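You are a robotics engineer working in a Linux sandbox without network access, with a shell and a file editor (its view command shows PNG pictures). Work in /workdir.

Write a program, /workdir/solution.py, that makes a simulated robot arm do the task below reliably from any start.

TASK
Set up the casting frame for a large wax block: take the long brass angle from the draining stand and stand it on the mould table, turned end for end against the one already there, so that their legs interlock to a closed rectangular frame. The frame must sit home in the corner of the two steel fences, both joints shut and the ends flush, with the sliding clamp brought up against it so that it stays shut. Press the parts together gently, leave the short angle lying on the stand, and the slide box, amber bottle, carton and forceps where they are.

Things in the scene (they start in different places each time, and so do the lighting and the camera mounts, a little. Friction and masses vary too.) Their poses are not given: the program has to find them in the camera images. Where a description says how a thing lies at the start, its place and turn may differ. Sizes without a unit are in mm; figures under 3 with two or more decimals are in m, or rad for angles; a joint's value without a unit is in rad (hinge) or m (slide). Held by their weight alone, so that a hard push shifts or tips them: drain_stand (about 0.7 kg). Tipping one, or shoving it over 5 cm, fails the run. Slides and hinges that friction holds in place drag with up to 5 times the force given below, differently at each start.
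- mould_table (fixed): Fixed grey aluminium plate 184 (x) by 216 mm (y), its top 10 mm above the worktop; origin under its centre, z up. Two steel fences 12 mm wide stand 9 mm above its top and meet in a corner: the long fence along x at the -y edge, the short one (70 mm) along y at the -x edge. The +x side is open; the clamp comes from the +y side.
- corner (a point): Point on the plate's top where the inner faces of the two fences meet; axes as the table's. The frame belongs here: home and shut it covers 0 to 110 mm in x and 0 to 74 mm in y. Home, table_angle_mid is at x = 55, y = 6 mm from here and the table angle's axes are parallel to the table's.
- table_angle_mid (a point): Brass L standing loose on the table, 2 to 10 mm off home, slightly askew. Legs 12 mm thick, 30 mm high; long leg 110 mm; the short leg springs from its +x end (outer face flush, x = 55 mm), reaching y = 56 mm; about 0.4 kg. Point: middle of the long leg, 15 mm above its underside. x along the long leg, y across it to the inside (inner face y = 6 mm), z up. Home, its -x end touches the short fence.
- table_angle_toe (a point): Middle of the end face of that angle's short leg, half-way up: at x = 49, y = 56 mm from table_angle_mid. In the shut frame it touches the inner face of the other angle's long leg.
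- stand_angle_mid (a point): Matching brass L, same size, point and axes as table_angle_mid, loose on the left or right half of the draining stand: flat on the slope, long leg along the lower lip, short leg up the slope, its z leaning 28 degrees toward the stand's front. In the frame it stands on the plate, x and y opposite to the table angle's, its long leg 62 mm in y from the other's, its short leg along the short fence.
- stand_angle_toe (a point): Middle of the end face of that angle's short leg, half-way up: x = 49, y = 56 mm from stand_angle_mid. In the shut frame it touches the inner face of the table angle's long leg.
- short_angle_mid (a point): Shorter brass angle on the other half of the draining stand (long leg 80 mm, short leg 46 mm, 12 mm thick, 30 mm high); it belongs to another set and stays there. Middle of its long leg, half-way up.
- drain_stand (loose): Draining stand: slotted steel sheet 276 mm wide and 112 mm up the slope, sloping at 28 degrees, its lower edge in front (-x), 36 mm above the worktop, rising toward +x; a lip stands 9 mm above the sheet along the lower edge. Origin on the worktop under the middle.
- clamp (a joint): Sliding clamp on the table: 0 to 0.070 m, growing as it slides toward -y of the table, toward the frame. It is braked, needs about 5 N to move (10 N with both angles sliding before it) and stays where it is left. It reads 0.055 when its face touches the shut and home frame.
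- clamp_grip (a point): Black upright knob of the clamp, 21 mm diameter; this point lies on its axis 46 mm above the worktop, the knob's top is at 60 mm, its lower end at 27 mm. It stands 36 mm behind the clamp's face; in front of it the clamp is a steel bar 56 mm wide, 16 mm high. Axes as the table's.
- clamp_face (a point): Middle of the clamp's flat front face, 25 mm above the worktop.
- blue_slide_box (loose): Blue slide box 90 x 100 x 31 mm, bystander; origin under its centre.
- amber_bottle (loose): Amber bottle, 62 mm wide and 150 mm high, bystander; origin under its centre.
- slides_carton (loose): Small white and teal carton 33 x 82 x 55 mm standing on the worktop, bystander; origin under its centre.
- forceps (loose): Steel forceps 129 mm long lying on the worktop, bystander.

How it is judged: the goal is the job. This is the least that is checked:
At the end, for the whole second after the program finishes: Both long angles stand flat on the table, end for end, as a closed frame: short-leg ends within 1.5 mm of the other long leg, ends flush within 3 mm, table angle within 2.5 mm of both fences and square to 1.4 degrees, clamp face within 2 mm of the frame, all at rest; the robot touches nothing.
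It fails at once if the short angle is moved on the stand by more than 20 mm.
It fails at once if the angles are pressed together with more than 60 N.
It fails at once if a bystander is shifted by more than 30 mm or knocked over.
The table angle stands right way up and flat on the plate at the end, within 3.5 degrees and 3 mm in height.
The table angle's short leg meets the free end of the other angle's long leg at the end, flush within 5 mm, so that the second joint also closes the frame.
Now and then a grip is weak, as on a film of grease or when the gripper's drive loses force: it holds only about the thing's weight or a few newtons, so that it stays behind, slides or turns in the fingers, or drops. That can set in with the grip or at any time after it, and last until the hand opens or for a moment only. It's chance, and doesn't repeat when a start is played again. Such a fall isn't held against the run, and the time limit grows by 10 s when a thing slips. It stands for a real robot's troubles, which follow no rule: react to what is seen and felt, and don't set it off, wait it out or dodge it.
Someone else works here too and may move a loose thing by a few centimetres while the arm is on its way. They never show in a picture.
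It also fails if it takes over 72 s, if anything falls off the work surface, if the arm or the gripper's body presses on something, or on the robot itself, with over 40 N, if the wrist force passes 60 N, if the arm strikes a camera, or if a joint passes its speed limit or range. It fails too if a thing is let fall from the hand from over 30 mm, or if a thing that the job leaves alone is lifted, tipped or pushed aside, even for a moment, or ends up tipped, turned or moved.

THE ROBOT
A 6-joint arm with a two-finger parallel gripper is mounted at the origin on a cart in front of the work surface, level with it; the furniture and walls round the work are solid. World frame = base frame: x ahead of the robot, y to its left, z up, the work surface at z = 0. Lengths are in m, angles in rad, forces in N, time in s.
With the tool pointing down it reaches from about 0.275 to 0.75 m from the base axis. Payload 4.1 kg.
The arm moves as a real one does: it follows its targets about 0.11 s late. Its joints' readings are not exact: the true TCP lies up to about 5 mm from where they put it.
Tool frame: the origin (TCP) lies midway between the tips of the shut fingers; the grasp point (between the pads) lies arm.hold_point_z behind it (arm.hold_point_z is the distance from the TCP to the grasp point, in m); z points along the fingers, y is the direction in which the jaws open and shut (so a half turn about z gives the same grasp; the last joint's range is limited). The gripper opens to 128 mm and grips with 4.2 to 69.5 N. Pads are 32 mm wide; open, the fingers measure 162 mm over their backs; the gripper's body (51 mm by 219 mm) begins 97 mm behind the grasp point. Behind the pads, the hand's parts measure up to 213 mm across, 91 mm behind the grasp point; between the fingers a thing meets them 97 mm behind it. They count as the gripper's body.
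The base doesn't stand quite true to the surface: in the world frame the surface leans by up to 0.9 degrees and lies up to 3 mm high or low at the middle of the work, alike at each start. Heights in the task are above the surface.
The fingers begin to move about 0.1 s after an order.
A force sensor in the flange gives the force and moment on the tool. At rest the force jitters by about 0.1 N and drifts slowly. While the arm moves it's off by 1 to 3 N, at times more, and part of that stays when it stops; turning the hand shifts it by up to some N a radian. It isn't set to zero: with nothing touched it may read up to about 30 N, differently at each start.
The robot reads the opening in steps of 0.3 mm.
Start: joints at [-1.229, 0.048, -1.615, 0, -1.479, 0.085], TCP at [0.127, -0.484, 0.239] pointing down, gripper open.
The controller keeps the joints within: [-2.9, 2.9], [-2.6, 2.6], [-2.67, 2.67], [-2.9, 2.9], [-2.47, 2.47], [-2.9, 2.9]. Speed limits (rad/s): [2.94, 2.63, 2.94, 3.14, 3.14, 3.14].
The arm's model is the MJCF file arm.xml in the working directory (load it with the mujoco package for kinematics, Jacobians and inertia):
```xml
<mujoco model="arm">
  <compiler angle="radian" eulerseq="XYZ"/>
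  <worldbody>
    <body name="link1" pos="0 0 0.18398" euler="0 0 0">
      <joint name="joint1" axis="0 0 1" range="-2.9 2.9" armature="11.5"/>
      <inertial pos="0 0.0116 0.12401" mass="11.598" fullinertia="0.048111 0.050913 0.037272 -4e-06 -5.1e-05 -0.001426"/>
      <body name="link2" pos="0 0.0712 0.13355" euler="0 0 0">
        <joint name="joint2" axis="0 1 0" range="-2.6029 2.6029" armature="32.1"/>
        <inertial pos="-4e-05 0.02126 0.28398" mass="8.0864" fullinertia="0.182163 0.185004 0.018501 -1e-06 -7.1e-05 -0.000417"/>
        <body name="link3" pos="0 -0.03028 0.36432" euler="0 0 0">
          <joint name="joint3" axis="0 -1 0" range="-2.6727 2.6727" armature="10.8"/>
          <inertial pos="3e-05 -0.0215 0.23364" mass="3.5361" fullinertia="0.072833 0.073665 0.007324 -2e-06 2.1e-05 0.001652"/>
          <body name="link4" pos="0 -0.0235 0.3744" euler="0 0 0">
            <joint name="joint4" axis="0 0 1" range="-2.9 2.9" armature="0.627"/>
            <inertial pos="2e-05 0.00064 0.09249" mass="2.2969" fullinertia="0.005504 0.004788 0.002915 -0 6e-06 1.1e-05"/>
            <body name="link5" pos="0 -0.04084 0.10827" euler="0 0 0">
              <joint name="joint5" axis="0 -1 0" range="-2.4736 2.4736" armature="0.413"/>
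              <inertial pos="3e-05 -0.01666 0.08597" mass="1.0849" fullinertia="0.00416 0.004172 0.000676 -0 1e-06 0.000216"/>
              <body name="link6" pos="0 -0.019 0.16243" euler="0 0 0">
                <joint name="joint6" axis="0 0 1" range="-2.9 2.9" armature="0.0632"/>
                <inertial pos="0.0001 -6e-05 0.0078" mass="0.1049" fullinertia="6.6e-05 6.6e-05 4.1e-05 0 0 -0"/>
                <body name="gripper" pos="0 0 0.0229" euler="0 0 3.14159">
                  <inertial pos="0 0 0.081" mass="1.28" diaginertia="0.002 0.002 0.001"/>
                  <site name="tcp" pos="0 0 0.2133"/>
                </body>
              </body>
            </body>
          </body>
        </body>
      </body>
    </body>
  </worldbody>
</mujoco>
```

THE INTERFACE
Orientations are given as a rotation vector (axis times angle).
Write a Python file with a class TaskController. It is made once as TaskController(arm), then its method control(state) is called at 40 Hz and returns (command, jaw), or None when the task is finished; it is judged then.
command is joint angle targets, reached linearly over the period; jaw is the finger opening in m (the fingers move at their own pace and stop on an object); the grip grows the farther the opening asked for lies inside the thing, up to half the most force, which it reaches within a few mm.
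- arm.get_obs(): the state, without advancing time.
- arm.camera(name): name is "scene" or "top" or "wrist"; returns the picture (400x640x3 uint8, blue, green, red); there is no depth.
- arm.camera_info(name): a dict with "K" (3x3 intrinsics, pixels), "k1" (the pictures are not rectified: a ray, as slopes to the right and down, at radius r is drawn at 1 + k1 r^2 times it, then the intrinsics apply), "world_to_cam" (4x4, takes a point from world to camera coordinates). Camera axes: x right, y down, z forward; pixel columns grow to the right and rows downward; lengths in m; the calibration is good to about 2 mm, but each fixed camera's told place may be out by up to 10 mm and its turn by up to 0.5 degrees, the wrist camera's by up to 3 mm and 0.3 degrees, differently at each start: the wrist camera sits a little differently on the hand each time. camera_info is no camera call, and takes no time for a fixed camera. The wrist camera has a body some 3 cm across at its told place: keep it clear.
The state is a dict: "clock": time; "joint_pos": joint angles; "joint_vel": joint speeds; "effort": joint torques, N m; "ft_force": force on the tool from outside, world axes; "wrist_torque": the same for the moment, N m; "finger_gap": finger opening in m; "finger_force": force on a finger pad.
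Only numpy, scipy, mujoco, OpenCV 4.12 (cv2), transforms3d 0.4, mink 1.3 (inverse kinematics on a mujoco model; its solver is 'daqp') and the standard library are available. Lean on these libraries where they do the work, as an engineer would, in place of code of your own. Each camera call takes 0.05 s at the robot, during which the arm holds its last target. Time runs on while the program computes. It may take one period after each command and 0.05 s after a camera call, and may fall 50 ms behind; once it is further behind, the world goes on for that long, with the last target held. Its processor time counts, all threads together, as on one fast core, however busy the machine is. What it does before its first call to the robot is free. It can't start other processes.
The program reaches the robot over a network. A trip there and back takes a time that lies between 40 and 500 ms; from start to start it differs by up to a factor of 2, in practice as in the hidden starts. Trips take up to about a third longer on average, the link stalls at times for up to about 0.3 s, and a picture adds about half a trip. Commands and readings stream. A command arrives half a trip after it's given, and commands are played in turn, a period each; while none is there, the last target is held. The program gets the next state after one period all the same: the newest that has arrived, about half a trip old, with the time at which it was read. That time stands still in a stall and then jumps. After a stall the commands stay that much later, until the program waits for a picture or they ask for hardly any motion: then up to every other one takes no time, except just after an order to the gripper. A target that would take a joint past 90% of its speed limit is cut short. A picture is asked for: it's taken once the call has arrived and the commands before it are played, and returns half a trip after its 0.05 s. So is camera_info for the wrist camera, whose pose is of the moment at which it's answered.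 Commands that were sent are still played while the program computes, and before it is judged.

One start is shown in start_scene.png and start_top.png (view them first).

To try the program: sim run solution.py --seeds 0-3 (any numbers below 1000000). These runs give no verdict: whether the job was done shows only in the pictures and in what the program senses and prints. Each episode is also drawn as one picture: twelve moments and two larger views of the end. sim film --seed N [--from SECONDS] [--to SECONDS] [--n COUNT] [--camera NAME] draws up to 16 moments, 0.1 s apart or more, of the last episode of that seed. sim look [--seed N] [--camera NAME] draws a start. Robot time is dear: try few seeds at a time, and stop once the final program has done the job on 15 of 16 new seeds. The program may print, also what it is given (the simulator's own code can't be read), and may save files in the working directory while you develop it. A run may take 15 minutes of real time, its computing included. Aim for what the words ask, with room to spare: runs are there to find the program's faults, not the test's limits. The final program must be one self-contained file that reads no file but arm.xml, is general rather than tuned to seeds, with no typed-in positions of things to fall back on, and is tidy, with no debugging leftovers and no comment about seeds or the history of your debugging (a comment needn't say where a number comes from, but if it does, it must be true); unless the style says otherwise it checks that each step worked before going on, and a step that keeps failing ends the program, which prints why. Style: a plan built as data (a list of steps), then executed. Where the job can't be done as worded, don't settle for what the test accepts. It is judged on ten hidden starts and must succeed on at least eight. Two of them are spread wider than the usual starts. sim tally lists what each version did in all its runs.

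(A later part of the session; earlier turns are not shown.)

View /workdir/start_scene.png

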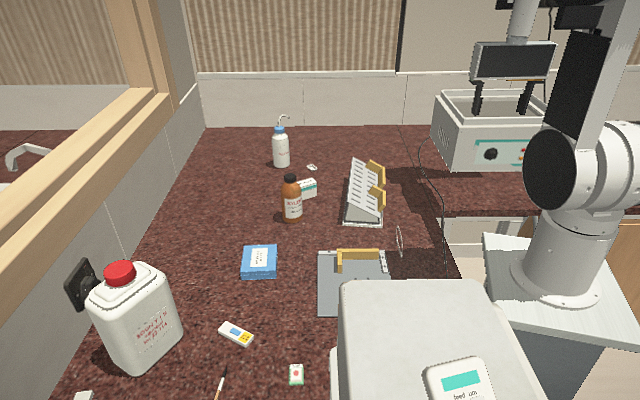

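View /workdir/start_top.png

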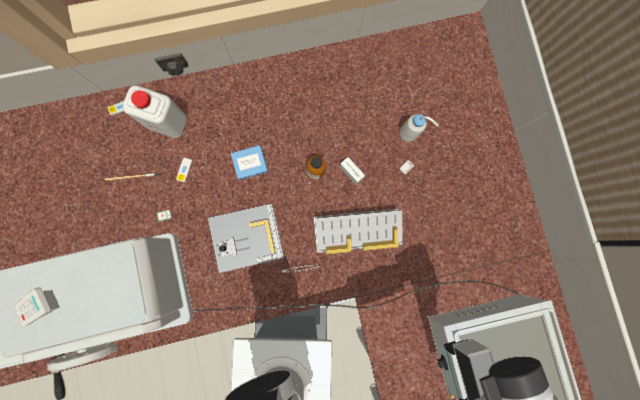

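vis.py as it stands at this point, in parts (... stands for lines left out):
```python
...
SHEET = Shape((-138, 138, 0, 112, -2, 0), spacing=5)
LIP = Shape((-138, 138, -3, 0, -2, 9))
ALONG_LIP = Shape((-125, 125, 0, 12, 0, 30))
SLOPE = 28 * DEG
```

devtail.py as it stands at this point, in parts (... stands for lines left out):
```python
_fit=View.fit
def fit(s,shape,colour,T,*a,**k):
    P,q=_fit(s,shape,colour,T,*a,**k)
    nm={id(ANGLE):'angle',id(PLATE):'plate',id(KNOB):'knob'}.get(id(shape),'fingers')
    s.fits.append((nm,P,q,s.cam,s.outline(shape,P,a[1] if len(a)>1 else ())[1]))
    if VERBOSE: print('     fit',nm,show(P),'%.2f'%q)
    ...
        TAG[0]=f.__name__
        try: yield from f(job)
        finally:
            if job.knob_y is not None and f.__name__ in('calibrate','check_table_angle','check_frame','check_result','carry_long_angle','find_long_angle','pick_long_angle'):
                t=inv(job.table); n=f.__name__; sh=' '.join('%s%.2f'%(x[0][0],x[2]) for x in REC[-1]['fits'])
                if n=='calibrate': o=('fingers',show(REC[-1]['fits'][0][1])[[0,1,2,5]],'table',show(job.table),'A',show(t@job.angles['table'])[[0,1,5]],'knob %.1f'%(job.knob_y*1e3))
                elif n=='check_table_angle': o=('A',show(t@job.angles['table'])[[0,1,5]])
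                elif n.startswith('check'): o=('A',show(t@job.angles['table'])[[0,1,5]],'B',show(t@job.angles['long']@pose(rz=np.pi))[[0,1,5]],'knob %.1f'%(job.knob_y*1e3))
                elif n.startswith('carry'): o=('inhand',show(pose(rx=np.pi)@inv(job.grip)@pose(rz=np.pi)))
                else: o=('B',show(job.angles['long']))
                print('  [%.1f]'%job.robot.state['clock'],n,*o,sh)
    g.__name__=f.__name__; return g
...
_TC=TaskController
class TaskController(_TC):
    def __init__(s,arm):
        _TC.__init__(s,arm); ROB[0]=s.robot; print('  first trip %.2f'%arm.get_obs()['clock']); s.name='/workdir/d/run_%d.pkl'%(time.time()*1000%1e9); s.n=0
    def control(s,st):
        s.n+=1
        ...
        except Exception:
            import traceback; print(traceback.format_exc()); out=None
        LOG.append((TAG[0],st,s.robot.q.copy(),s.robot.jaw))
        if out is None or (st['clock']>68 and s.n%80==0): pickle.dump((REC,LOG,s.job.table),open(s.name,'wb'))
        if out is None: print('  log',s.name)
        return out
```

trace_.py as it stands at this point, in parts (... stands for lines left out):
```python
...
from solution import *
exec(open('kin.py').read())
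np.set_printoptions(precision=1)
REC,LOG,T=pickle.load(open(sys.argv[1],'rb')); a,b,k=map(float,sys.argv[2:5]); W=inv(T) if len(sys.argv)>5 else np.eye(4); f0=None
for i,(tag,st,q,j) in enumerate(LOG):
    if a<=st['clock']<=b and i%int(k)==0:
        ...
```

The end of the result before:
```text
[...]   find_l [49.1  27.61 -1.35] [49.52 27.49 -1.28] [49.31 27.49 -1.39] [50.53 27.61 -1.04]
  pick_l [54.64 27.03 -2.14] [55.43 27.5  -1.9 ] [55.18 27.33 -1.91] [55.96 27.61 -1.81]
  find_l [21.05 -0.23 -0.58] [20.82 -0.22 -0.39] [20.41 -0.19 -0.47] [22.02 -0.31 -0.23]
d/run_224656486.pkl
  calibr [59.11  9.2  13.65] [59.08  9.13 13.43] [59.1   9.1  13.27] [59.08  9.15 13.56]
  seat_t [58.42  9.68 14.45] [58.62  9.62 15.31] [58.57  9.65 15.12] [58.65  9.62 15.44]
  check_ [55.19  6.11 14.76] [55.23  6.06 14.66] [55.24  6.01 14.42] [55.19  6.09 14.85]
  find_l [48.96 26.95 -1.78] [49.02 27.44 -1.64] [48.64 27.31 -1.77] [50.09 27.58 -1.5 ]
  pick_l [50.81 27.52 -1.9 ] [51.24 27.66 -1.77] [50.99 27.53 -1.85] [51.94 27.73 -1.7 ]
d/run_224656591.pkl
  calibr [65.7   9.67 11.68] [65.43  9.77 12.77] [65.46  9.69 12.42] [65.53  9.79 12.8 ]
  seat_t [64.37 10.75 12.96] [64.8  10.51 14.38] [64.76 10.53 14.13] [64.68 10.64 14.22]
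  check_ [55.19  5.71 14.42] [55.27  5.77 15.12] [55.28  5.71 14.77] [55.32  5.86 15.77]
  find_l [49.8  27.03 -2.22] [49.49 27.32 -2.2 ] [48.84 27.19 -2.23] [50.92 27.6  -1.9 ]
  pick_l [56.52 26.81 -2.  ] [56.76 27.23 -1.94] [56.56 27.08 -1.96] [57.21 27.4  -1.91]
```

```bash
cd /workdir; python trace_.py d/run_224656322.pkl 11.4 13.5 2;  python - <<'E'
import pickle
exec(open('kin.py').read())
for f in ('d/run_224656322.pkl','d/run_224656591.pkl','d/run_224583528.pkl'):
  REC,LOG,T=pickle.load(open(f,'rb'))
  for x in REC[1:7]: print(x['tag'],x['st']['clock'],fk(x['st']['joint_pos'])[:3,3]*1e3,x['st']['joint_vel'])
E
```

```text
find_l 11.41 [ 380.4 -282.2  182.3] [ 388.1 -261.7  220.1] [0. 0. 0.] 128.0 128.0 0.0
find_l 11.46 [ 380.2 -282.9  169.7] [ 385.7 -271.5  216.2] [ 1.1 -0.8  1.9] 128.0 128.0 0.0
find_l 11.50 [ 380.1 -283.   158.6] [ 384.2 -277.7  210.9] [ 2.7 -1.4  0.6] 128.0 128.0 0.0
find_l 11.56 [ 380.1 -283.   150.2] [ 382.9 -283.1  199.8] [-0.7 -1.   1.4] 128.0 128.0 0.0
find_l 11.61 [ 380.1 -283.   144.7] [ 382.1 -284.9  187.5] [-0.1 -0.4  1.1] 128.0 128.0 0.0
find_l 11.66 [ 380.1 -283.   141.8] [ 381.2 -284.7  173.8] [ 1.8  0.7 -0.3] 128.0 128.0 0.0
find_l 11.70 [ 380.1 -283.   140.6] [ 380.2 -283.8  162.8] [ 0.9  0.1 -2. ] 128.0 128.0 0.0
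find_l 11.76 [ 380.1 -283.   140.4] [ 378.6 -282.3  150. ] [ 0.8  1.6 -2.6] 128.0 128.0 0.0
find_l 11.81 [ 380.1 -283.   140.4] [ 377.8 -281.4  142.7] [ 0.9 -0.2 -0.7] 128.0 128.0 0.0
find_l 11.85 [ 380.1 -283.   140.4] [ 377.9 -281.2  139.6] [ 0.3 -0.8 -0.8] 128.0 128.0 0.0
find_l 11.91 [ 380.1 -283.   140.4] [ 378.8 -281.9  139. ] [ 0.1 -0.7  0.4] 128.0 128.0 0.0
find_l 11.95 [ 380.1 -283.   140.4] [ 379.8 -282.6  140.1] [ 0.3 -0.4  1. ] 128.0 128.0 0.0
find_l 12.01 [ 380.1 -283.   140.4] [ 381.  -283.6  142. ] [ 1.  -1.2  0.8] 128.0 128.0 0.0
find_l 12.05 [ 380.1 -283.   140.4] [ 381.5 -284.   143.1] [ 0.8 -0.9  0.7] 128.0 128.0 0.0
pick_l 12.10 [ 380.1 -283.   140.4] [ 381.8 -284.2  143.8] [ 1.  -0.6  0.1] 34.0 128.0 0.0
pick_l 12.30 [ 380.4 -283.1  140. ] [ 381.  -283.6  142.5] [ 0.7 -0.6 -0.1] 34.0 128.0 0.0
pick_l 12.30 [ 381.9 -283.3  138.1] [ 381.  -283.6  142.5] [ 0.7 -0.6 -0.1] 34.0 128.0 0.0
pick_l 12.39 [ 385.7 -284.1  133.2] [ 380.6 -283.2  141.4] [ 0.7 -0.   1.1] 34.0 128.0 0.0
pick_l 12.45 [ 391.9 -285.2  125.4] [ 380.4 -283.1  141. ] [ 0.7 -0.1  0.2] 34.0 124.7 0.0
pick_l 12.49 [ 399.3 -286.6  115.9] [ 380.4 -283.1  140.8] [ 0.6 -0.1  0.2] 34.0 118.0 0.0
pick_l 12.55 [ 406.9 -288.   106.1] [ 381.  -283.5  140.5] [0.4 0.  0.5] 34.0 106.8 0.0
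pick_l 12.60 [ 414.3 -289.4   96.7] [ 383.2 -284.5  139.5] [-0.8  1.1  1.3] 34.0 96.5 0.0
pick_l 12.65 [ 420.3 -290.5   89. ] [ 387.5 -286.1  136.8] [0.6 0.6 2.2] 34.0 86.0 0.0
pick_l 12.68 [ 424.  -291.2   84.3] [ 391.6 -287.2  133.5] [1.7 0.4 2. ] 34.0 78.8 0.0
pick_l 12.75 [ 425.5 -291.5   82.4] [ 400.9 -289.   122.7] [-1.7 -0.   2.4] 34.0 64.8 0.0
pick_l 12.80 [ 425.7 -291.5   82.1] [ 407.9 -289.7  111.6] [ 1.  -0.9 -0.1] 34.0 54.3 0.0
pick_l 12.85 [ 425.7 -291.5   82.1] [ 414.1 -289.8   99.5] [ 0.7 -0.3 -0.4] 34.0 43.5 0.0
pick_l 12.89 [ 425.7 -291.5   82.1] [ 418.  -289.5   89.9] [ 2.3 -0.6 -0.3] 34.0 37.9 0.0
pick_l 12.95 [ 425.7 -291.5   82.1] [ 420.9 -288.6   79.1] [ 1.5 -0.9 -1.4] 34.0 35.1 0.0
pick_l 12.99 [ 425.7 -291.5   82.1] [ 421.7 -288.    74.4] [ 2.2 -0.3 -1.8] 34.0 34.6 0.0
pick_l 13.04 [ 425.7 -291.5   82.1] [ 422.1 -288.1   72.9] [ 0.9  0.  -1.6] 34.0 34.3 0.0
pick_l 13.10 [ 425.7 -291.5   82.1] [ 423.4 -289.2   76. ] [ 0.4  0.5 -0.8] 34.0 34.0 0.0
pick_l 13.28 [ 425.7 -291.6   82.1] [ 428.1 -293.1   88.5] [1.1 0.6 1.4] 34.0 34.0 0.0
pick_l 13.34 [ 426.  -291.7   81.9] [ 427.9 -293.1   88.1] [-0.   0.5  1.3] 34.0 34.0 0.0
pick_l 13.39 [ 427.  -292.1   81. ] [ 427.4 -292.8   86.8] [0.7 0.8 0.5] 34.0 34.0 0.0
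pick_l 13.44 [ 428.9 -292.8   79.4] [ 426.7 -292.3   85.1] [1.2 0.4 0.9] 34.0 34.0 0.0
pick_l 13.49 [ 431.4 -293.9   77.2] [ 426.2 -291.9   83.4] [ 0.4 -0.1  0.5] 34.0 34.0 0.0
calibrate 3.2667 [495.8621 128.7034 112.0812] [-0.0011 -0.0003 -0.0119 -0.0006  0.0009  0.0008]
seat_table_angle 4.4667 [514.8358  53.0086  60.1709] [ 0.0001 -0.0005  0.0008  0.0005 -0.0001 -0.001 ]
check_table_angle 9.225 [502.3615 122.0115 106.2026] [ 0.0004 -0.0058  0.0051  0.0013  0.0001 -0.0003]
find_long_angle 12.2417 [ 381.4084 -283.9163  143.1695] [-0.0003  0.0033 -0.0131 -0.0001  0.0001  0.0007]
pick_long_angle 13.2667 [ 427.9849 -293.0164   88.2218] [-0.0042 -0.0424 -0.0002  0.0013 -0.0007 -0.0005]
find_long_angle 19.9583 [ 390.5079 -247.1205  170.3729] [-0.0028 -0.0097 -0.0075 -0.0016 -0.0001  0.0015]
calibrate 3.0583 [526.8769  34.5429 111.7517] [ 0.012  -0.0369 -0.0004  0.0018  0.0041 -0.0008]
seat_table_angle 4.1667 [555.073  -29.2738  64.0478] [ 0.0019  0.0074  0.0003 -0.0007 -0.0005 -0.0003]
check_table_angle 9.0333 [525.5257  35.7525 106.4583] [-0.0002 -0.0105  0.0017 -0.0004  0.0009  0.0013]
find_long_angle 12.0083 [ 417.3956 -379.4801  143.9662] [-0.0004 -0.0014 -0.0031  0.0004  0.0029 -0.0014]
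pick_long_angle 12.9917 [ 451.7181 -371.5935   82.0879] [-0.0146 -0.0996  0.0103 -0.002   0.0058  0.0022]
carry_long_angle 18.1833 [555.0302  31.0182  63.5962] [-0.0108 -0.0218 -0.0157  0.0005  0.0001  0.0067]
calibrate 3.325 [526.0548 110.3437 111.8711] [ 0.0004  0.0009 -0.0132  0.0005  0.0021 -0.    ]
seat_table_angle 4.4833 [529.6708  33.902   59.6712] [ 0.0012 -0.0036  0.0006 -0.0002 -0.0012 -0.0009]
check_table_angle 9.3917 [517.1285 101.9038 106.3242] [-0.0005 -0.0072  0.0008  0.003   0.0001 -0.0009]
find_long_angle 12.1083 [ 379.4109 -321.026   143.754 ] [ 0.0016  0.0001 -0.0118 -0.0007  0.002   0.0004]
pick_long_angle 13.1167 [ 406.2186 -339.6273   90.9769] [-0.0018  0.0344  0.0012 -0.0002 -0.0009 -0.0001]
carry_long_angle 18.25 [544.096   92.3699  62.7923] [-0.0104 -0.0345 -0.0171  0.0007  0.      0.0051]
```

```bash
cd /workdir; python - <<'E'
s=open('solution.py').read()
def rep(a,b,n=1):
    global s
    assert s.count(a)==n,(a,s.count(a)); s=s.replace(a,b)
rep('''    return Shape((-15, 15, h, h + 9, -54, 0), (-16, 16, h + 9, h + 15.5, -90, 0),
                 (-15, 15, -h - 9, -h, -54, 0), (-16, 16, -h - 15.5, -h - 9, -90, 0))''',
'''    return Shape((-15, 15, h, h + 9, -56, -2), (-16, 16, h + 9, h + 15.5, -90, -2),
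                 (-15, 15, -h - 9, -h, -56, -2), (-16, 16, -h - 15.5, -h - 9, -90, -2))''')
rep('''"""The two fingers in the tool frame: a pad and a back each."""''','''"""The two fingers as the wrist camera sees them, in the tool frame: a pad and a back each."""''')
rep('import itertools\n','import copy\nimport itertools\n')
rep('''def yaw_of(T):''','''def lowest_at(T, z):
    """The angle's pose T, raised or lowered until its lowest corner is at height z."""
    return pose(z=z - apply(T, ANGLE.corners)[..., 2].min()) @ T


def yaw_of(T):''')
rep('''    def contains(self, points, margin):''','''    def contains(self, points, margin):
        """Whether any of the points lies within margin of the shape."""''')
rep('''BUMP_FORCE = 20.0

TRAVEL_Z = 0.22             # fingertips above the bottles
CARRY_Z = (0.067, 0.125)    # middle of the carried angle: above the table angle, above the stand
PRESS = 2.2 * MM            # how far beyond contact the hand aims to seat a part
GOOD_FIT = 0.6              # share of an outline that must lie on the picture's edges
''','''CALM = 0.75                 # s; smoothing a move over this long keeps the arm from ringing (2 Hz)
BRISK = 0.3                 # s; enough for slow moves, and where ringing does no harm
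BUMP_FORCE = 25.0
TOUCH_FORCE = 6.0

TRAVEL_Z = 0.22             # fingertips above the bottles
CARRY_Z = (0.056, 0.115)    # underside of the carried angle: above the table angle, above the stand
PRESS = 2.6 * MM            # how far beyond contact the hand aims to seat a part
HOME_WITHIN = 1.3 * MM
GOOD_FIT = 0.65             # share of an outline that must lie on the picture's edges
''')
rep('''{"brass": g - b, "steel"''','''{"brass": 120 * (g - b) / (g + 20), "steel"''')
rep('''    def project(self, points):''','''    def within(self, frame):
        """The same picture, with poses taken in the given frame in place of the world's."""
        view = copy.copy(self)
        view.cam = inv(frame) @ self.cam
        return view

    def project(self, points):''')
rep('''        """Visible outline of a shape at pose T: points in its own axes, pixels, outward normals."""''',
'''        """Visible outline of a shape at pose T: points in its own axes, pixels, outward normals, weights.

        A hider of the same shape counts even from behind, as brass on brass shows no edge.
        """''')
rep('''        normal = tangent[:, ::-1] * (1, -1) / (np.linalg.norm(tangent, axis=1, keepdims=True) + 1e-9)
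''','''        length = np.linalg.norm(tangent, axis=1) + 1e-9
        normal = tangent[:, ::-1] * (1, -1) / length[:, None]
''')
rep('''beside, reach=0.995)
        return points[keep], uv[keep], normal[keep]''','''beside, np.inf if other is shape else 0.995)
        return points[keep], uv[keep], normal[keep], length[keep] / length.max()''')
rep("points, uv, normal = self.outline(shape, T, hiders)","points, uv, normal, weight = self.outline(shape, T, hiders)")
rep("w = clear / (1","w = weight * clear / (1")
rep("np.mean(clear & (np.abs(miss(T)) < 1.0))","np.average(clear & (np.abs(miss(T)) < 1.0), weights=weight)")
s=s[:s.index('    def locate(self')]
s+='''    def locate(self, shape, colour, guesses, reach, leeway, hiders=(), tries=1):
        """Search, then fit the most likely poses; returns the best pose and its share that fits."""
        parts = [(shape, colour, 1)]
        fits = [self.fit(shape, colour, T, leeway, hiders) for _, T in self.search(parts, guesses, reach)[:tries]]
        return max(fits, key=lambda fit: fit[1] + self.search(parts, [fit[0]], 0)[0][0])


def seen_in(frame, things):
    return [(shape, inv(frame) @ T) for shape, T in things]


def meet(points, things, margin):
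    return any(shape.contains(apply(inv(T), points), margin) for shape, T in things)


# ------------------------------------------------------------------ motion

class Robot:
    """Holds the commands (q, jaw) and the newest state. Its motions are generators."""

    def __init__(self, arm):
        self.config = mink.Configuration(mujoco.MjModel.from_xml_path("arm.xml"))
        self.task = mink.FrameTask("tcp", "site", position_cost=1.0, orientation_cost=0.3)
        self.arm = arm
        self.state = arm.get_obs()
        self.q = np.array(self.state["joint_pos"])
        self.jaw = JAW_WIDE
        self.tare = self.state["ft_force"]
        self.lens = arm.camera_info("wrist")
        self.mount = inv(self.target) @ inv(self.lens["world_to_cam"])

    def fk(self, q):
        self.config.update(q)
        return self.config.get_transform_frame_to_world("tcp", "site").as_matrix()

    def ik(self, T, q):
        self.config.update(q)
        self.task.set_target(mink.SE3.from_matrix(T))
        for _ in range(40):
            step = mink.solve_ik(self.config, [self.task], 1.0, "daqp", damping=1e-6, limits=[])
            size = np.abs(step).max()
            self.config.integrate_inplace(step, 0.3 / max(size, 0.3))
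            if size < 2e-3 and (np.abs(self.config.q) < JOINT_RANGE).all():
                return self.config.q
        raise StepFailed(f"the arm can't reach {T[:3, 3].round(3)} as needed")

    @property
    def target(self):
        return self.fk(self.q)

    @property
    def tcp(self):
        return self.fk(self.state["joint_pos"])

    @property
    def force(self):
        """Force on the hand, over what it felt when it last stood free."""
        return self.state["ft_force"] - self.tare

    @property
    def hand(self):
        """The fingers as a (shape, pose)."""
        return fingers(self.state["finger_gap"]), self.tcp

    @property
    def holding(self):
        return self.jaw == JAW_GRIP and self.state["finger_gap"] > 0.75 * THICKNESS

    def move(self, *legs, blend=CALM, force=BUMP_FORCE, until=None):
        """Follow straight legs, each (pose, speed), smoothed over blend seconds.

        Returns True if it stopped early because until() held. Gives way and fails if it feels
        more than force.
        """
        q = self.q
        times, knots = [0.0], [np.r_[q, self.target[:3, 3]]]
        for goal, speed in legs:
            heading = np.arctan2(goal[1, 3], goal[0, 3])
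            q = self.ik(goal, np.r_[heading, q[1:5], wrap(heading - yaw_of(goal))])
            knots.append(np.r_[q, goal[:3, 3]])
            change = knots[-1] - knots[-2]
            times.append(times[-1] + max(np.linalg.norm(change[6:]) / speed, PERIOD,
                                         np.abs(change[:6]).max() / min(JOINT_SPEED, 6 * speed)))
        half = round(blend / PERIOD / 2)
        ticks = np.arange(1 - half, times[-1] / PERIOD + half + 1) * PERIOD
        kernel = np.kaiser(2 * half + 1, 3)
        path = np.stack([np.interp(ticks, times, column) for column in np.transpose(knots)], 1)
        for row in convolve1d(path, kernel / kernel.sum(), axis=0, mode="nearest"):
            if until and until():
                return True
            if np.linalg.norm(self.force) > force:
                for self.q in np.linspace(self.q, self.state["joint_pos"], 6):
                    yield
                raise StepFailed("the hand met something on its way")
            T = self.fk(row[:6])
            T[:3, 3] = row[6:]
            self.q = self.ik(T, row[:6])
            yield
        return False

    def travel(self, goal):
        """Go to goal, by way of the travel height unless it is near."""
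        here = self.target
        near = np.linalg.norm(goal[:2, 3] - here[:2, 3]) < 0.12
        top = max(here[2, 3], goal[2, 3]) if near else max(TRAVEL_Z, here[2, 3] + 0.03)
        yield from self.move((at_height(here, top), 0.35), (at_height(goal, min(top, TRAVEL_Z)), 0.5), (goal, 0.3))

    def touch(self, depth):
        """Creep down, by no more than depth, until the hand meets something; returns the TCP there."""
        before = self.force[2]
        met = yield from self.move((pose(z=-depth) @ self.target, 0.011), blend=BRISK,
                                   until=lambda: self.force[2] - before > TOUCH_FORCE)
        if not met:
            raise StepFailed("the hand found nothing under it")
        contact = self.tcp
        yield from self.move((at_height(self.target, contact[2, 3] + MM), 0.03), blend=0.1, force=np.inf)
        return contact

    def hold(self, seconds):
        for _ in range(round(seconds / PERIOD)):
            yield

    def set_jaw(self, opening):
        """Order an opening and wait for as long as the fingers take to get there."""
        seconds = 0.2 + abs(opening - self.state["finger_gap"]) / 0.18
        self.jaw = opening
        yield from self.hold(seconds)

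    def settle(self, seconds=0.3):
        """Wait until the state shows the outcome of all commands given so far."""
        yield from self.hold(seconds)
        self.arm.camera_info("wrist")
        self.state = self.arm.get_obs()

    def look(self):
        """A wrist picture taken with the arm at rest. The hand is free then, so its force is tared."""
        for _ in range(3):
            yield from self.hold(0.25)
            image = self.arm.camera("wrist")
            self.state = self.arm.get_obs()
            if np.abs(self.state["joint_vel"]).max() < 0.02:
                break
        self.tare = self.state["ft_force"]
        return View(image[:WRIST_ROWS], self.lens, self.tcp @ self.mount)


# ------------------------------------------------------------------ the job

class Job:
    """What is known of the scene, and the steps of the plan."""

    def __init__(self, robot):
        self.robot = robot
        self.table = None       # pose of the fences' corner
        self.stand = None
        self.angles = {}        # poses of the "table" and the "long" angle
        self.knob_y = None
        self.grip = None        # pose of the hand on the angle that it holds
        self.lost = False       # the long angle is only known to be somewhere near its last pose

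    # ---- what is known

    def clamp(self):
        return CLAMP, self.table @ pose(KNOB_X, self.knob_y)

    def obstacles(self, name):
        """Everything known but the named angle, as (shape, pose)."""
        slope = self.stand @ ON_SLOPE
        things = [(PLATE, self.table), (FENCES, self.table), self.clamp(), (SHEET, slope), (LIP, slope)]
        return things + [(ANGLE, T) for other, T in self.angles.items() if other != name]

    def off_home(self, name):
        """Largest distances in x and in y of the angle's corners from their places in the frame."""
        shift = apply(inv(self.table) @ self.angles[name], ANGLE.corners) - apply(HOME[name], ANGLE.corners)
        return np.abs(shift).max((0, 1))[:2]

    def is_home(self, name):
        return self.off_home(name).max() < HOME_WITHIN

    def require_home(self, name):
        if not self.is_home(name):
            raise StepFailed(f"the {name} angle is {(self.off_home(name) / MM).round(1)} mm off home")

    def knob_when_shut(self):
        return apply(inv(self.table) @ self.angles["long"], (0, -THICKNESS / 2, 0))[1] + KNOB_TO_FACE

    # ---- measuring

    def measure_table(self, view, hiders=(), reach=12 * MM):
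        table, share = view.locate(PLATE, "steel", [self.table], reach, spread(10, 5, 1, 3),
                                   [(FENCES, self.table), self.robot.hand, *hiders])
        if share < GOOD_FIT:
            raise StepFailed("the mould table's outline isn't clear in the wrist picture")
        self.table = table

    def measure_standing(self, view, name, ground, places=None):
        """Measure an angle that stands on the plane z = 0 of ground; returns whether it does.

        It is looked for round the given places (x, y, turn) on that plane, or round its last pose.
        """
        last = inv(ground) @ self.angles[name]
        places = places or [(*last[:2, 3], yaw_of(last))]
        hiders = seen_in(ground, [*self.obstacles(name)[1:], self.robot.hand])
        for reach, turns in ((12 * MM, [0]), (55 * MM, range(-30, 31, 6))):
            guesses = [pose(x, y, 15 * MM, rz=turn + a * DEG) for x, y, turn in places for a in turns]
            T, share = view.within(ground).locate(ANGLE, "brass", guesses, reach, spread(10, 0.5, 0.2, 4),
                                                  hiders, tries=2)
            if share > 0.8:
                break
        if share > GOOD_FIT:
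            self.angles[name] = ground @ T
        return share > GOOD_FIT

    def measure_knob(self, view):
        view = view.within(self.table)
        found = view.search([(KNOB, "black", 1)], [pose(KNOB_X, 135 * MM)], 40 * MM)[0][1]
        T, share = view.fit(KNOB, "black", pose(KNOB_X, found[1, 3]), spread(3, 0.1, 0.01, 0.01), radii=(4, 2, 2))
        if share < 0.5 or abs(T[0, 3] - KNOB_X) > 4 * MM:
            raise StepFailed("the clamp's knob isn't to be seen")
        self.knob_y = T[1, 3]

    def measure_in_hand(self, view):
        """Update the grip from a picture of the held angle, which may have slid or turned in the pads."""
        tcp, expected = self.robot.tcp, inv(self.grip)
        view, hiders = view.within(tcp), seen_in(tcp, [self.robot.hand, (ANGLE, self.angles["table"])])
        T, share = view.fit(ANGLE, "brass", expected, spread(2, 1, 0.3, 0.5), hiders)
        if share < 0.85:
            leeway = np.r_[10 * MM, 0.5 * MM, 5 * MM, 0.5 * DEG, 5 * DEG, 0.5 * DEG]
            guesses = [pose(z=down * MM, ry=a * DEG) @ expected for a in range(-24, 25, 6) for down in (0, 8)]
            T, share = view.locate(ANGLE, "brass", guesses, 30 * MM, leeway, hiders, tries=4)
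        if share < GOOD_FIT or tilt_of(inv(expected) @ T) > 20 * DEG:
            raise StepFailed("the long angle has turned in the hand")
        self.grip = inv(T)

    def view_table(self):
        """Take the picture that shows the whole mould table."""
        self.robot.jaw = JAW_WIDE
        yield from self.robot.travel(self.table @ pose(15 * MM, 75 * MM, 100 * MM) @ DOWN)
        return (yield from self.robot.look())

    def inspect(self, *names):
        """Measure the table, the clamp and the named angles on it."""
        view = yield from self.view_table()
        self.measure_table(view)
        self.measure_knob(view)
        for name in names:
            if not self.measure_standing(view, name, self.table):
                self.lost |= name == "long"
                raise StepFailed(f"the {name} angle doesn't stand on the plate")
            view.ignore_angle(self.angles[name])

    def confirm_on_table(self, view, name):
        self.measure_table(view)
        return self.measure_standing(view, name, self.table)

    def confirm_long_angle(self, view, name):
        """Measure the long angle anew from close by; on the stand its height and tilt are known."""
        view.ignore_angle(self.angles["table"])
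        leeway = spread(10, 4, 3, 4) if self.lost else spread(10, 0.7, 0.2, 2)
        T, share = view.locate(ANGLE, "brass", [self.angles[name]], 10 * MM, leeway,
                               [*self.obstacles(name), self.robot.hand])
        if share > GOOD_FIT:
            self.angles[name] = T
        return share > GOOD_FIT

    # ---- handling an angle

    def choose_grip(self, name, grips):
        """The first of the hand poses, with an opening, for which the fingers meet nothing."""
        things = self.obstacles(name)
        hands = {opening * MM: fingers(opening * MM).points + (0, 0, 2 * MM) for opening in (34, 26, 19)}
        for grip, (opening, points) in itertools.product(grips, hands.items()):
            points = apply(self.angles[name] @ grip, points)
            if points[:, 2].min() > 4 * MM and not meet(points, things, 2 * MM):
                return grip, opening
        raise StepFailed(f"there is no room for the fingers on the {name} angle")

    def long_leg_grips(self, name, along):
        """Grips across the long leg, best first; the wrist camera is toward +x of the finished frame."""
        return [pose(min(along + x * MM, 22 * MM), 0, up * MM, rz=yaw_of(HOME[name])) @ DOWN
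                for x in (0, -10, 10, -20, -30) for up in (-1, 2, 5)]

    def grasp(self, name, grips, confirm):
        """Grip an angle, once confirm(view, name) has measured it again from just above."""
        robot = self.robot
        self.grip, robot.jaw = self.choose_grip(name, grips)
        planned = self.angles[name] @ self.grip
        yield from robot.travel(planned @ pose(z=-40 * MM))
        seen = confirm((yield from robot.look()), name)
        goal = self.angles[name] @ self.grip
        if not seen or np.linalg.norm(goal[:3, 3] - planned[:3, 3]) > 8 * MM:
            raise StepFailed(f"the {name} angle has moved")
        yield from robot.move((goal @ pose(z=-30 * MM), 0.08), (goal @ pose(z=-5 * MM), 0.08), (goal, 0.025), force=15)
        yield from robot.set_jaw(JAW_GRIP)
        yield from robot.settle(0)
        if abs(robot.state["finger_gap"] - THICKNESS) > 2 * MM:
            raise StepFailed(f"the fingers didn't close on the {name} angle")
        slide = (inv(goal) @ robot.tcp)[:3, 3]
        self.grip = self.grip @ pose(slide[0], 0, slide[2])

    def release(self):
        yield from self.robot.set_jaw(26 * MM)
        yield from self.robot.move((self.robot.target @ pose(z=-50 * MM), 0.15), blend=0.45, force=np.inf)

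    def let_go(self):
        """After a failure: set down whatever the hand holds, and back away from anything it is on."""
        robot = self.robot
        if robot.holding and robot.force[2] < 2 * TOUCH_FORCE:
            with contextlib.suppress(StepFailed):
                yield from robot.touch(robot.target[2, 3] - 6 * MM)
        if robot.jaw == JAW_GRIP:
            yield from self.release()
        elif robot.target[2, 3] < 0.1:
            yield from robot.move((robot.target @ pose(z=-40 * MM), 0.15), blend=0.45, force=np.inf)

    def move_held(self, *legs, **options):
        """Take the gripped long angle through poses, each (pose, speed), watching the grip."""
        robot = self.robot
        self.lost = True
        try:
            yield from robot.move(*[(T @ self.grip, speed) for T, speed in legs],
                                  until=lambda: not robot.holding, **options)
        finally:
            self.angles["long"] = robot.tcp @ inv(self.grip)
        if not robot.holding:
            raise StepFailed("the long angle slipped out of the hand")

    def carry(self, end):
        """Lift the gripped long angle and take it to end, as low as is free and round the stand."""
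        def upright(x, y, z):
            return lowest_at(pose(x - end[0, 3], y - end[1, 3]) @ turned(end, yaw_of(start) - yaw_of(end)), z)

        def free(way):
            things = [(STAND_ROOM, self.stand), self.clamp()]
            return not any(meet(apply(moved(A, s * offset(A, B)), ANGLE.points[::4]), things, 4 * MM)
                           for A, B in itertools.pairwise(way) for s in np.linspace(0, 1, 15))

        start, (low, high) = self.angles["long"], CARRY_Z
        bottom = apply(start, ANGLE.corners)[..., 2].min()
        lifted = lowest_at(start, max(low, bottom + 22 * MM))
        along, across, _ = apply(inv(self.stand), start[:3, 3])
        on_stand = abs(along) < 0.15 and -0.02 < across < 0.11 and bottom > 0.025
        clear = upright(*(apply(self.stand, (along, -0.09, 0)) if on_stand else start[:3, 3])[:2], low)
        side = np.sign(apply(inv(self.stand), end[:3, 3])[0])
        corner = upright(*apply(self.stand, (0.24 * side, -0.09, 0))[:2], low)
        ways = [way for way in ([clear, end], [clear, corner, end]) if free(way)]
        way = ways[0] if ways else [upright(*start[:2, 3], high), lowest_at(end, high), end]
        yield from self.move_held((lifted, 0.08), blend=BRISK, force=40)
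        yield from self.move_held(*[(T, 0.22) for T in way])

    def press_home(self, name):
        """Slide the gripped angle into the corner just above the plate, press it there and let go."""
        def held_at(shift):
            return self.table @ pose(shift, shift, 1.5 * MM) @ HOME[name] @ self.grip

        robot = self.robot
        yield from robot.move((at_height(robot.target, held_at(0)[2, 3]), 0.02), (held_at(2.5 * MM), 0.03),
                              (held_at(-PRESS), 0.012), blend=0.45, force=40)
        yield from robot.hold(0.2)
        self.angles[name] = self.table @ HOME[name]
        yield from self.release()

    def seat(self, name):
        """Bring an angle that stands on the plate home."""
        along = -18 * MM if name == "table" else BALANCE_X
        yield from self.grasp(name, self.long_leg_grips(name, along), self.confirm_on_table)
        yield from self.press_home(name)

    def roll_long_angle(self):
        """One stage of righting the fallen angle, holding its short leg.

        It is first laid on the plate as it is. There the hand has room to lean, and rolls it past
        its balance onto the next side.
        """
        T = self.angles["long"]
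        roll = np.arctan2(T[2, 1], T[2, 2]) % (2 * np.pi)
        if abs(T[2, 0]) > 0.6 or roll > 220 * DEG:
            raise StepFailed("the long angle lies in a way that the hand can't right")
        spot = self.table @ pose(62 * MM, 84 * MM, rz=np.pi)
        there = np.linalg.norm(offset(spot, T)[:2]) < 30 * MM and abs(yaw_of(inv(spot) @ T)) < 25 * DEG
        lean, turn = (30 * DEG, 65 * DEG) if there else (0, 0)
        grips = [pose(49 * MM, 34 * MM) @ pose(rx=lean - roll) @ pose(rz=a * DEG) @ DOWN for a in (90, -90)]
        grips.sort(key=lambda grip: -(T @ grip)[:2, 0] @ T[:2, 3])
        yield from self.grasp("long", grips, self.confirm_long_angle)
        end = spot @ pose(rx=(np.pi if roll > 135 * DEG else np.pi / 2) - turn)
        if there:
            yield from self.move_held((lowest_at(self.angles["long"], CARRY_Z[0]), 0.1), blend=BRISK, force=40)
            yield from self.move_held((lowest_at(end, CARRY_Z[0]), 0.22))
        else:
            yield from self.carry(lowest_at(end, CARRY_Z[0]))
        yield from self.move_held((lowest_at(end, self.table[2, 3] + 12 * MM), 0.12))
        yield from self.robot.touch(22 * MM)
        yield from self.robot.set_jaw(34 * MM)
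        yield from self.release()

    def finger_at(self, y, z=36 * MM):
        """Hand pose with the pad of one finger at y, on the clamp's track; the other is a bit higher."""
        return self.table @ pose(KNOB_X + 8 * MM, y, z, rx=-2 * DEG) @ pose(y=-self.robot.jaw / 2) @ DOWN

    def open_clamp(self):
        """Push the knob back with the back of a finger."""
        robot = self.robot
        robot.jaw = 20 * MM
        before = self.knob_y - 32 * MM
        yield from robot.move((self.finger_at(before, 65 * MM), 0.2))
        yield from robot.move((self.finger_at(before), 0.08))
        yield from robot.move((self.finger_at(130 * MM), 0.025), force=45)
        yield from robot.move((self.finger_at(118 * MM), 0.04), (self.finger_at(118 * MM, 70 * MM), 0.1),
                              blend=BRISK, force=np.inf)

    # ---- the steps

    def survey(self):
        """Find the table and the stand roughly, in the top camera."""
        arm = self.robot.arm
        lens = arm.camera_info("top")
        view = View(arm.camera("top"), lens, inv(lens["world_to_cam"]))
        turns = [pose(*view.point_at(view.size / 2, 0), rz=a * DEG) for a in range(0, 360, 10)]

        score, table = view.search([(PLATE, "steel", 1), (NEAR_HOME, "brass", 0.5)],
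                                   [T @ pose(-74 * MM, -90 * MM, PLATE_TOP) for T in turns], 0.42)[0]
        if score < 0.6:
            raise StepFailed("the mould table isn't in the top picture")
        self.table, _ = view.fit(PLATE, "steel", table, spread(10, 0.1, 0.01, 6), radii=(5, 3, 2))

        score, slope = view.search([(SHEET, "steel", 1), (ALONG_LIP, "brass", 0.5)],
                                   [T @ pose(y=-50 * MM) @ ON_SLOPE for T in turns], 0.42)[0]
        if score < 0.5:
            raise StepFailed("the draining stand isn't in the top picture")
        self.stand = slope @ inv(ON_SLOPE)
        yield

    def calibrate_camera(self):
        """Correct the wrist camera's told place by the fingertips it sees, then measure the table."""
        robot = self.robot
        view = yield from self.view_table()
        seen, share = view.within(robot.tcp).fit(fingers(JAW_WIDE), "black", np.eye(4), spread(3, 3, 0.05, 0.3))
        if share < 0.3:
            raise StepFailed("the fingertips aren't clear in the wrist picture")
        robot.mount = inv(seen) @ robot.mount
        view.cam = robot.tcp @ robot.mount
        self.measure_table(view, reach=35 * MM)
        self.measure_knob(view)
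        self.angles["table"] = self.table @ pose(5 * MM, 5 * MM) @ HOME["table"]
        if not self.measure_standing(view, "table", self.table):
            raise StepFailed("there is no angle on the mould table")

    def calibrate_height(self):
        """Touch the plate with the fingertips, and correct the camera's depth by what is felt."""
        robot = self.robot
        robot.jaw = 10 * MM
        spots = [self.table @ pose(x * MM, y * MM, 8 * MM) @ DOWN for x, y in ((45, 68), (135, 130))]
        spot = min(spots, key=lambda T: meet(apply(T, fingers(robot.jaw).points), self.obstacles(None), 7 * MM))
        yield from robot.move((spot @ pose(z=-60 * MM), 0.2), (spot, 0.12))
        contact = yield from robot.touch(16 * MM)
        error = (inv(self.table) @ contact)[2, 3]
        print("  touch error %.2f" % (error / MM))
        robot.mount = pose(z=-error) @ robot.mount
        self.table = pose(z=error) @ self.table
        self.angles["table"] = pose(z=error) @ self.angles["table"]
        yield from robot.move((spot @ pose(z=-50 * MM), 0.15), blend=BRISK, force=np.inf)

    def seat_table_angle(self):
        if not self.is_home("table"):
            yield from self.seat("table")

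    def check_table_angle(self):
        yield from self.inspect("table")
        self.require_home("table")

    def find_long_angle(self):
        self.robot.jaw = JAW_WIDE
        yield from self.find_fallen() if self.lost else self.find_on_stand()

    def find_on_stand(self):
        """Measure the stand, which may have been moved, and the long angle on one of its halves."""
        robot, slope = self.robot, self.stand @ ON_SLOPE
        yield from robot.travel(slope @ pose(70 * MM, 35 * MM, 150 * MM, rz=np.pi) @ DOWN)
        view = yield from robot.look()
        view.ignore_angle(self.angles["table"])
        guesses = [turned(slope, a * DEG) for a in range(-24, 25, 3)]
        slope = view.search([(SHEET, "steel", 1), (ALONG_LIP, "brass", 0.5)], guesses, 70 * MM)[0][1]
        slope, share = view.fit(SHEET, "steel", slope, spread(10, 4, 0.7, 3),
                                [robot.hand, (ALONG_LIP, slope), (LIP, slope)], radii=(10, 6, 4, 2, 2))
        self.stand = slope @ inv(ON_SLOPE)
        self.angles["long"] = slope
        halves = [(x * MM, 6 * MM, 0) for x in (-69, 69)]
        if share < 0.5 or not self.measure_standing(view, "long", slope, halves):
            raise StepFailed("the long angle isn't to be seen on the stand")

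    def find_fallen(self):
        """Look for the long angle, in any attitude, round where it left the hand."""
        robot, last = self.robot, self.angles["long"]
        x, y = last[:2, 3]
        yield from robot.travel(pose(x, y, 0.16, rz=np.arctan2(y, x)) @ pose(-0.05) @ DOWN)
        view = yield from robot.look()
        if np.linalg.norm(offset(last, self.angles["table"])[:2]) < 0.18:
            self.measure_standing(view, "table", self.table)
        view.ignore_angle(self.angles["table"])
        grounds = [pose(x, y, 0.02)]
        if meet(last[None, :3, 3] * (1, 1, 0), [(STAND_ROOM, self.stand)], 0.06):
            grounds.append(pose(x, y, 0.055, rx=SLOPE, rz=yaw_of(self.stand)))
        guesses = [ground @ pose(rx=roll * DEG, rz=a * DEG)
                   for ground in grounds for roll in (0, 90, 180) for a in range(0, 360, 15)]
        T, share = view.locate(ANGLE, "brass", guesses, 0.11, spread(15, 15, 12, 10), [robot.hand], tries=8)
        T, share = view.fit(ANGLE, "brass", T, spread(15, 15, 12, 10), [robot.hand, *self.obstacles("long")[1:]])
        if share < 0.75:
            raise StepFailed("the long angle isn't to be seen")
        self.angles["long"] = T

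    def right_long_angle(self):
        for stage in itertools.count():
            if tilt_of(self.angles["long"]) < 40 * DEG:
                return
            if stage == 3:
                raise StepFailed("the long angle still isn't the right way up")
            yield from self.roll_long_angle()
            yield from self.find_long_angle()

    def pick_long_angle(self):
        yield from self.grasp("long", self.long_leg_grips("long", BALANCE_X), self.confirm_long_angle)

    def carry_long_angle(self):
        """Carry the angle to above its place, and measure the table and how it sits in the hand."""
        yield from self.carry(lowest_at(self.table @ pose(5 * MM, 5 * MM) @ HOME["long"], CARRY_Z[0]))
        view = yield from self.robot.look()
        self.angles["long"] = self.robot.tcp @ inv(self.grip)
        if not self.robot.holding:
            raise StepFailed("the long angle slipped out of the hand")
        self.measure_table(view, [(ANGLE, self.angles["long"])])
        self.measure_in_hand(view)
        self.angles["long"] = self.robot.tcp @ inv(self.grip)
        view.ignore_angle(self.angles["long"])
        self.measure_standing(view, "table", self.table)

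    def place_long_angle(self):
        """Lower the angle onto the plate a little off its place, then press it home."""
        beside = self.table @ pose(4 * MM, 3.5 * MM + self.off_home("table")[1]) @ HOME["long"]
        yield from self.move_held((beside @ pose(z=36 * MM), 0.06), (beside @ pose(z=13 * MM), 0.08))
        contact = yield from self.robot.touch(20 * MM)
        height = (inv(beside) @ contact)[2, 3]
        print("  place error %.2f" % ((height - self.grip[2, 3]) / MM))
        if height - self.grip[2, 3] > 6 * MM:
            raise StepFailed("the long angle came down on something")
        self.grip[2, 3] = height
        if self.is_home("table"):
            yield from self.press_home("long")
        else:
            self.angles["long"] = beside
            yield from self.release()
        self.lost = False

    def check_frame(self):
        yield from self.inspect("table", "long")

    def square_frame(self):
        """Seat whichever angle is off home, until both are home."""
        for _ in range(4):
            astray = [name for name in ("table", "long") if not self.is_home(name)]
            if not astray:
                return
            print(f"Seating the {astray[0]} angle again, {(self.off_home(astray[0]) / MM).round(1)} mm off home.")
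            yield from self.open_clamp() if self.knob_y < 138 * MM else self.seat(astray[0])
            yield from self.check_frame()
        self.require_home("table")
        self.require_home("long")

    def close_clamp(self):
        """Push the knob with one finger of the wide open hand, so the hand's body stays over the plate.

        The clamp is first brought to just short of the frame, which shows its drag; then it is
        pushed on in small steps until the force rises above that.
        """
        robot = self.robot

        def reading():
            return apply(inv(self.table) @ robot.tcp, (0, -robot.jaw / 2, 0))[1], robot.force @ self.table[:3, 1]

        shut, behind = self.knob_when_shut() + KNOB_RADIUS, self.knob_y + KNOB_RADIUS + 6 * MM
        yield from robot.move((self.finger_at(behind, 80 * MM), 0.15), (self.finger_at(behind), 0.08))
        aim = shut + 1.5 * MM
        yield from robot.move((self.finger_at(aim), 0.03), blend=0.45, force=45)
        yield from robot.settle()
        at, drag = reading()
        step = max(at - shut, 0) + 1.5 * MM
        for _ in range(4):
            aim -= step
            yield from robot.move((self.finger_at(aim), 0.01), blend=BRISK, force=48)
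            yield from robot.settle()
            at, force = reading()
            print("  clamp", (np.array([aim - shut, at - shut]) / MM).round(2), round(drag, 1), round(force, 1))
            if (force - drag > 5 and at < shut + MM) or force > 38 or at < shut - 2 * MM:
                break
            step = 1.2 * MM
        yield from robot.move((self.finger_at(at + 6 * MM), 0.04), (self.finger_at(at + 6 * MM, 65 * MM), 0.15),
                              blend=BRISK, force=np.inf)

    def check_result(self):
        yield from self.check_frame()
        self.require_home("table")
        self.require_home("long")
        gap = self.knob_y - self.knob_when_shut()
        if gap > HOME_WITHIN:
            raise StepFailed(f"the clamp is {gap / MM:.1f} mm short of the frame")


Step = namedtuple("Step", "action resume_at tries")

PLAN = [
    Step(Job.survey, resume_at=Job.survey, tries=3),
    Step(Job.calibrate_camera, resume_at=Job.calibrate_camera, tries=3),
    Step(Job.calibrate_height, resume_at=Job.calibrate_camera, tries=3),
    Step(Job.seat_table_angle, resume_at=Job.check_table_angle, tries=3),
    Step(Job.check_table_angle, resume_at=Job.seat_table_angle, tries=5),
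    Step(Job.find_long_angle, resume_at=Job.find_long_angle, tries=4),
    Step(Job.right_long_angle, resume_at=Job.find_long_angle, tries=3),
    Step(Job.pick_long_angle, resume_at=Job.find_long_angle, tries=4),
    Step(Job.carry_long_angle, resume_at=Job.find_long_angle, tries=4),
    Step(Job.place_long_angle, resume_at=Job.find_long_angle, tries=3),
    Step(Job.check_frame, resume_at=Job.find_long_angle, tries=3),
    Step(Job.square_frame, resume_at=Job.check_frame, tries=3),
    Step(Job.close_clamp, resume_at=Job.check_result, tries=3),
    Step(Job.check_result, resume_at=Job.square_frame, tries=3),
]


class TaskController:
    def __init__(self, arm):
        self.robot = Robot(arm)
        self.job = Job(self.robot)
        self.running = self.execute(PLAN)

    def execute(self, plan):
        failures, index = Counter(), 0
        while index < len(plan):
            step = plan[index]
            try:
                yield from step.action(self.job)
                index += 1
            except StepFailed as reason:
                failures[step] += 1
                print(f"{self.robot.state['clock']:.1f} s, {step.action.__name__}: {reason}.")
                with contextlib.suppress(StepFailed):
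                    yield from self.job.let_go()
                if failures[step] >= step.tries:
                    print(f"Giving up: {step.action.__name__} failed {step.tries} times.")
                    return
                index = [other.action for other in plan].index(step.resume_at)
        print(f"{self.robot.state['clock']:.1f} s: the frame is home, shut and clamped.")

    def control(self, state):
        self.robot.state = state
        try:
            next(self.running)
        except StopIteration:
            return None
        return self.robot.q, self.robot.jaw
'''
rep('import copy\n','import contextlib\nimport copy\n')
rep('''def tilt_of(T):''','''def wrap(angle):
    return (angle + np.pi) % (2 * np.pi) - np.pi


def tilt_of(T):''')
rep('ON_SLOPE = pose(z=36 * MM, rx=28 * DEG)','SLOPE = 28 * DEG\nON_SLOPE = pose(z=36 * MM, rx=SLOPE)')
open('solution.py','w').write(s)

s=open('devtail.py').read()
rep("id(KNOB):'knob'}","id(KNOB):'knob',id(SHEET):'sheet'}")
rep("'calibrate','check_table","'calibrate_camera','check_table")
rep("n=='calibrate'","n=='calibrate_camera'")
rep("else: o=('B',show(job.angles['long']))","else: o=('B',show(job.angles['long']),'on sheet',show(inv(job.stand@ON_SLOPE)@job.angles['long'])[[0,1,2,5]],'stand',show(job.stand)[2:5])")
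rep("        if out is None or (st['clock']>68 and s.n%80==0): pickle.dump((REC,LOG,s.job.table),open(s.name,'wb'))\n        if out is None: print('  log',s.name)",
"""        if out is None or s.n%8==0:
            with open(s.name,'ab') as f: pickle.dump((REC[s.i:],LOG[s.j:],s.job.table),f)
            s.i,s.j=len(REC),len(LOG)""")
rep("print('  first trip %.2f'%arm.get_obs()['clock']); s.name='/workdir/d/run_%d.pkl'%(time.time()*1000%1e9); s.n=0","s.name='/workdir/d/r_%d.pkl'%(time.time()*1000%1e9); s.n=s.i=s.j=0; print('  log',s.name)")
open('devtail.py','w').write(s)
open('ld.py','w').write('''import pickle
def load(f):
    R,L,T=[],[],None
    with open(f,'rb') as h:
        while True:
            try: r,l,T=pickle.load(h)
            except EOFError: return R,L,T
            R+=r; L+=l
''')
E
sed -i "s/REC,LOG,T=pickle.load(open(f,'rb'))/from ld import load; REC,LOG,T=load(f)/; s/d\/run_/d\/r_/" sheet.py; sed -i "s/REC,LOG,T=pickle.load(open(sys.argv\[1\],'rb'))/from ld import load; REC,LOG,T=load(sys.argv[1])/" trace_.py; ./go.sh 5-6
```

```text
seed 5: ran (1.92 s, 0.17 s of it while the program computed)
  peaks (forces smoothed over 0.04 s; joint_speed as a share of its limit): {'wrist_N': 0.03, 'joint_speed': 0.0}
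  printed:
      log /workdir/d/r_225132084.pkl
    Traceback (most recent call last):
      File "/workdir/dev.py", line 1033, in control
        try: out=_TC.control(s,st)
                 ~~~~~~~~~~~^^^^^^
      File "/workdir/dev.py", line 988, in control
        next(self.running)
        ~~~~^^^^^^^^^^^^^^
      File "/workdir/dev.py", line 972, in execute
        yield from step.action(self.job)
      File "/workdir/dev.py", line 1014, in g
        try: yield from f(job)
             ^^^^^^^^^^^^^^^^^
      File "/workdir/dev.py", line 770, in calibrate_camera
        view = yield from self.view_table()
               ^^^^^^^^^^^^^^^^^^^^^^^^^^^^
      File "/workdir/dev.py", line 572, in view_table
        yield from self.robot.travel(self.table @ pose(15 * MM, 75 * MM, 100 * MM) @ DOWN)
      File "/workdir/dev.py", line 440, in travel
        yield from self.move((at_height(here, top), 0.35), (at_height(goal, min(top, TRAVEL_Z)), 0.5), (goal, 0.3))
      File "/workdir/dev.py", line 413, in move
        q = self.ik(goal, np.r_[heading, q[1:5], wrap(heading - yaw_of(goal))])
                                                 ~~~~^^^^^^^^^^^^^^^^^^^^^^^^
      File "/workdir/dev.py", line 1024, in wrap
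        g.__name__=f.__name__; return g
                   ^^^^^^^^^^
    AttributeError: 'numpy.float64' object has no attribute '__name__'. Did you mean: '__ne__'?
seed 6: ran (1.68 s, 0.16 s of it while the program computed)
  peaks (forces smoothed over 0.04 s; joint_speed as a share of its limit): {'wrist_N': 0.03, 'joint_speed': 0.0}
  printed:
      log /workdir/d/r_225132075.pkl
    Traceback (most recent call last):
      File "/workdir/dev.py", line 1033, in control
        try: out=_TC.control(s,st)
                 ~~~~~~~~~~~^^^^^^
      File "/workdir/dev.py", line 988, in control
        next(self.running)
        ~~~~^^^^^^^^^^^^^^
      File "/workdir/dev.py", line 972, in execute
        yield from step.action(self.job)
      File "/workdir/dev.py", line 1014, in g
        try: yield from f(job)
             ^^^^^^^^^^^^^^^^^
      File "/workdir/dev.py", line 770, in calibrate_camera
        view = yield from self.view_table()
               ^^^^^^^^^^^^^^^^^^^^^^^^^^^^
      File "/workdir/dev.py", line 572, in view_table
        yield from self.robot.travel(self.table @ pose(15 * MM, 75 * MM, 100 * MM) @ DOWN)
      File "/workdir/dev.py", line 440, in travel
        yield from self.move((at_height(here, top), 0.35), (at_height(goal, min(top, TRAVEL_Z)), 0.5), (goal, 0.3))
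      File "/workdir/dev.py", line 413, in move
        q = self.ik(goal, np.r_[heading, q[1:5], wrap(heading - yaw_of(goal))])
                                                 ~~~~^^^^^^^^^^^^^^^^^^^^^^^^
      File "/workdir/dev.py", line 1024, in wrap
        g.__name__=f.__name__; return g
                   ^^^^^^^^^^
    AttributeError: 'numpy.float64' object has no attribute '__name__'. Did you mean: '__ne__'?
seed 5 drawn, picture: /workdir/pics/film_10_5.png
seed 6 drawn, picture: /workdir/pics/film_10_6.png
2 run
```

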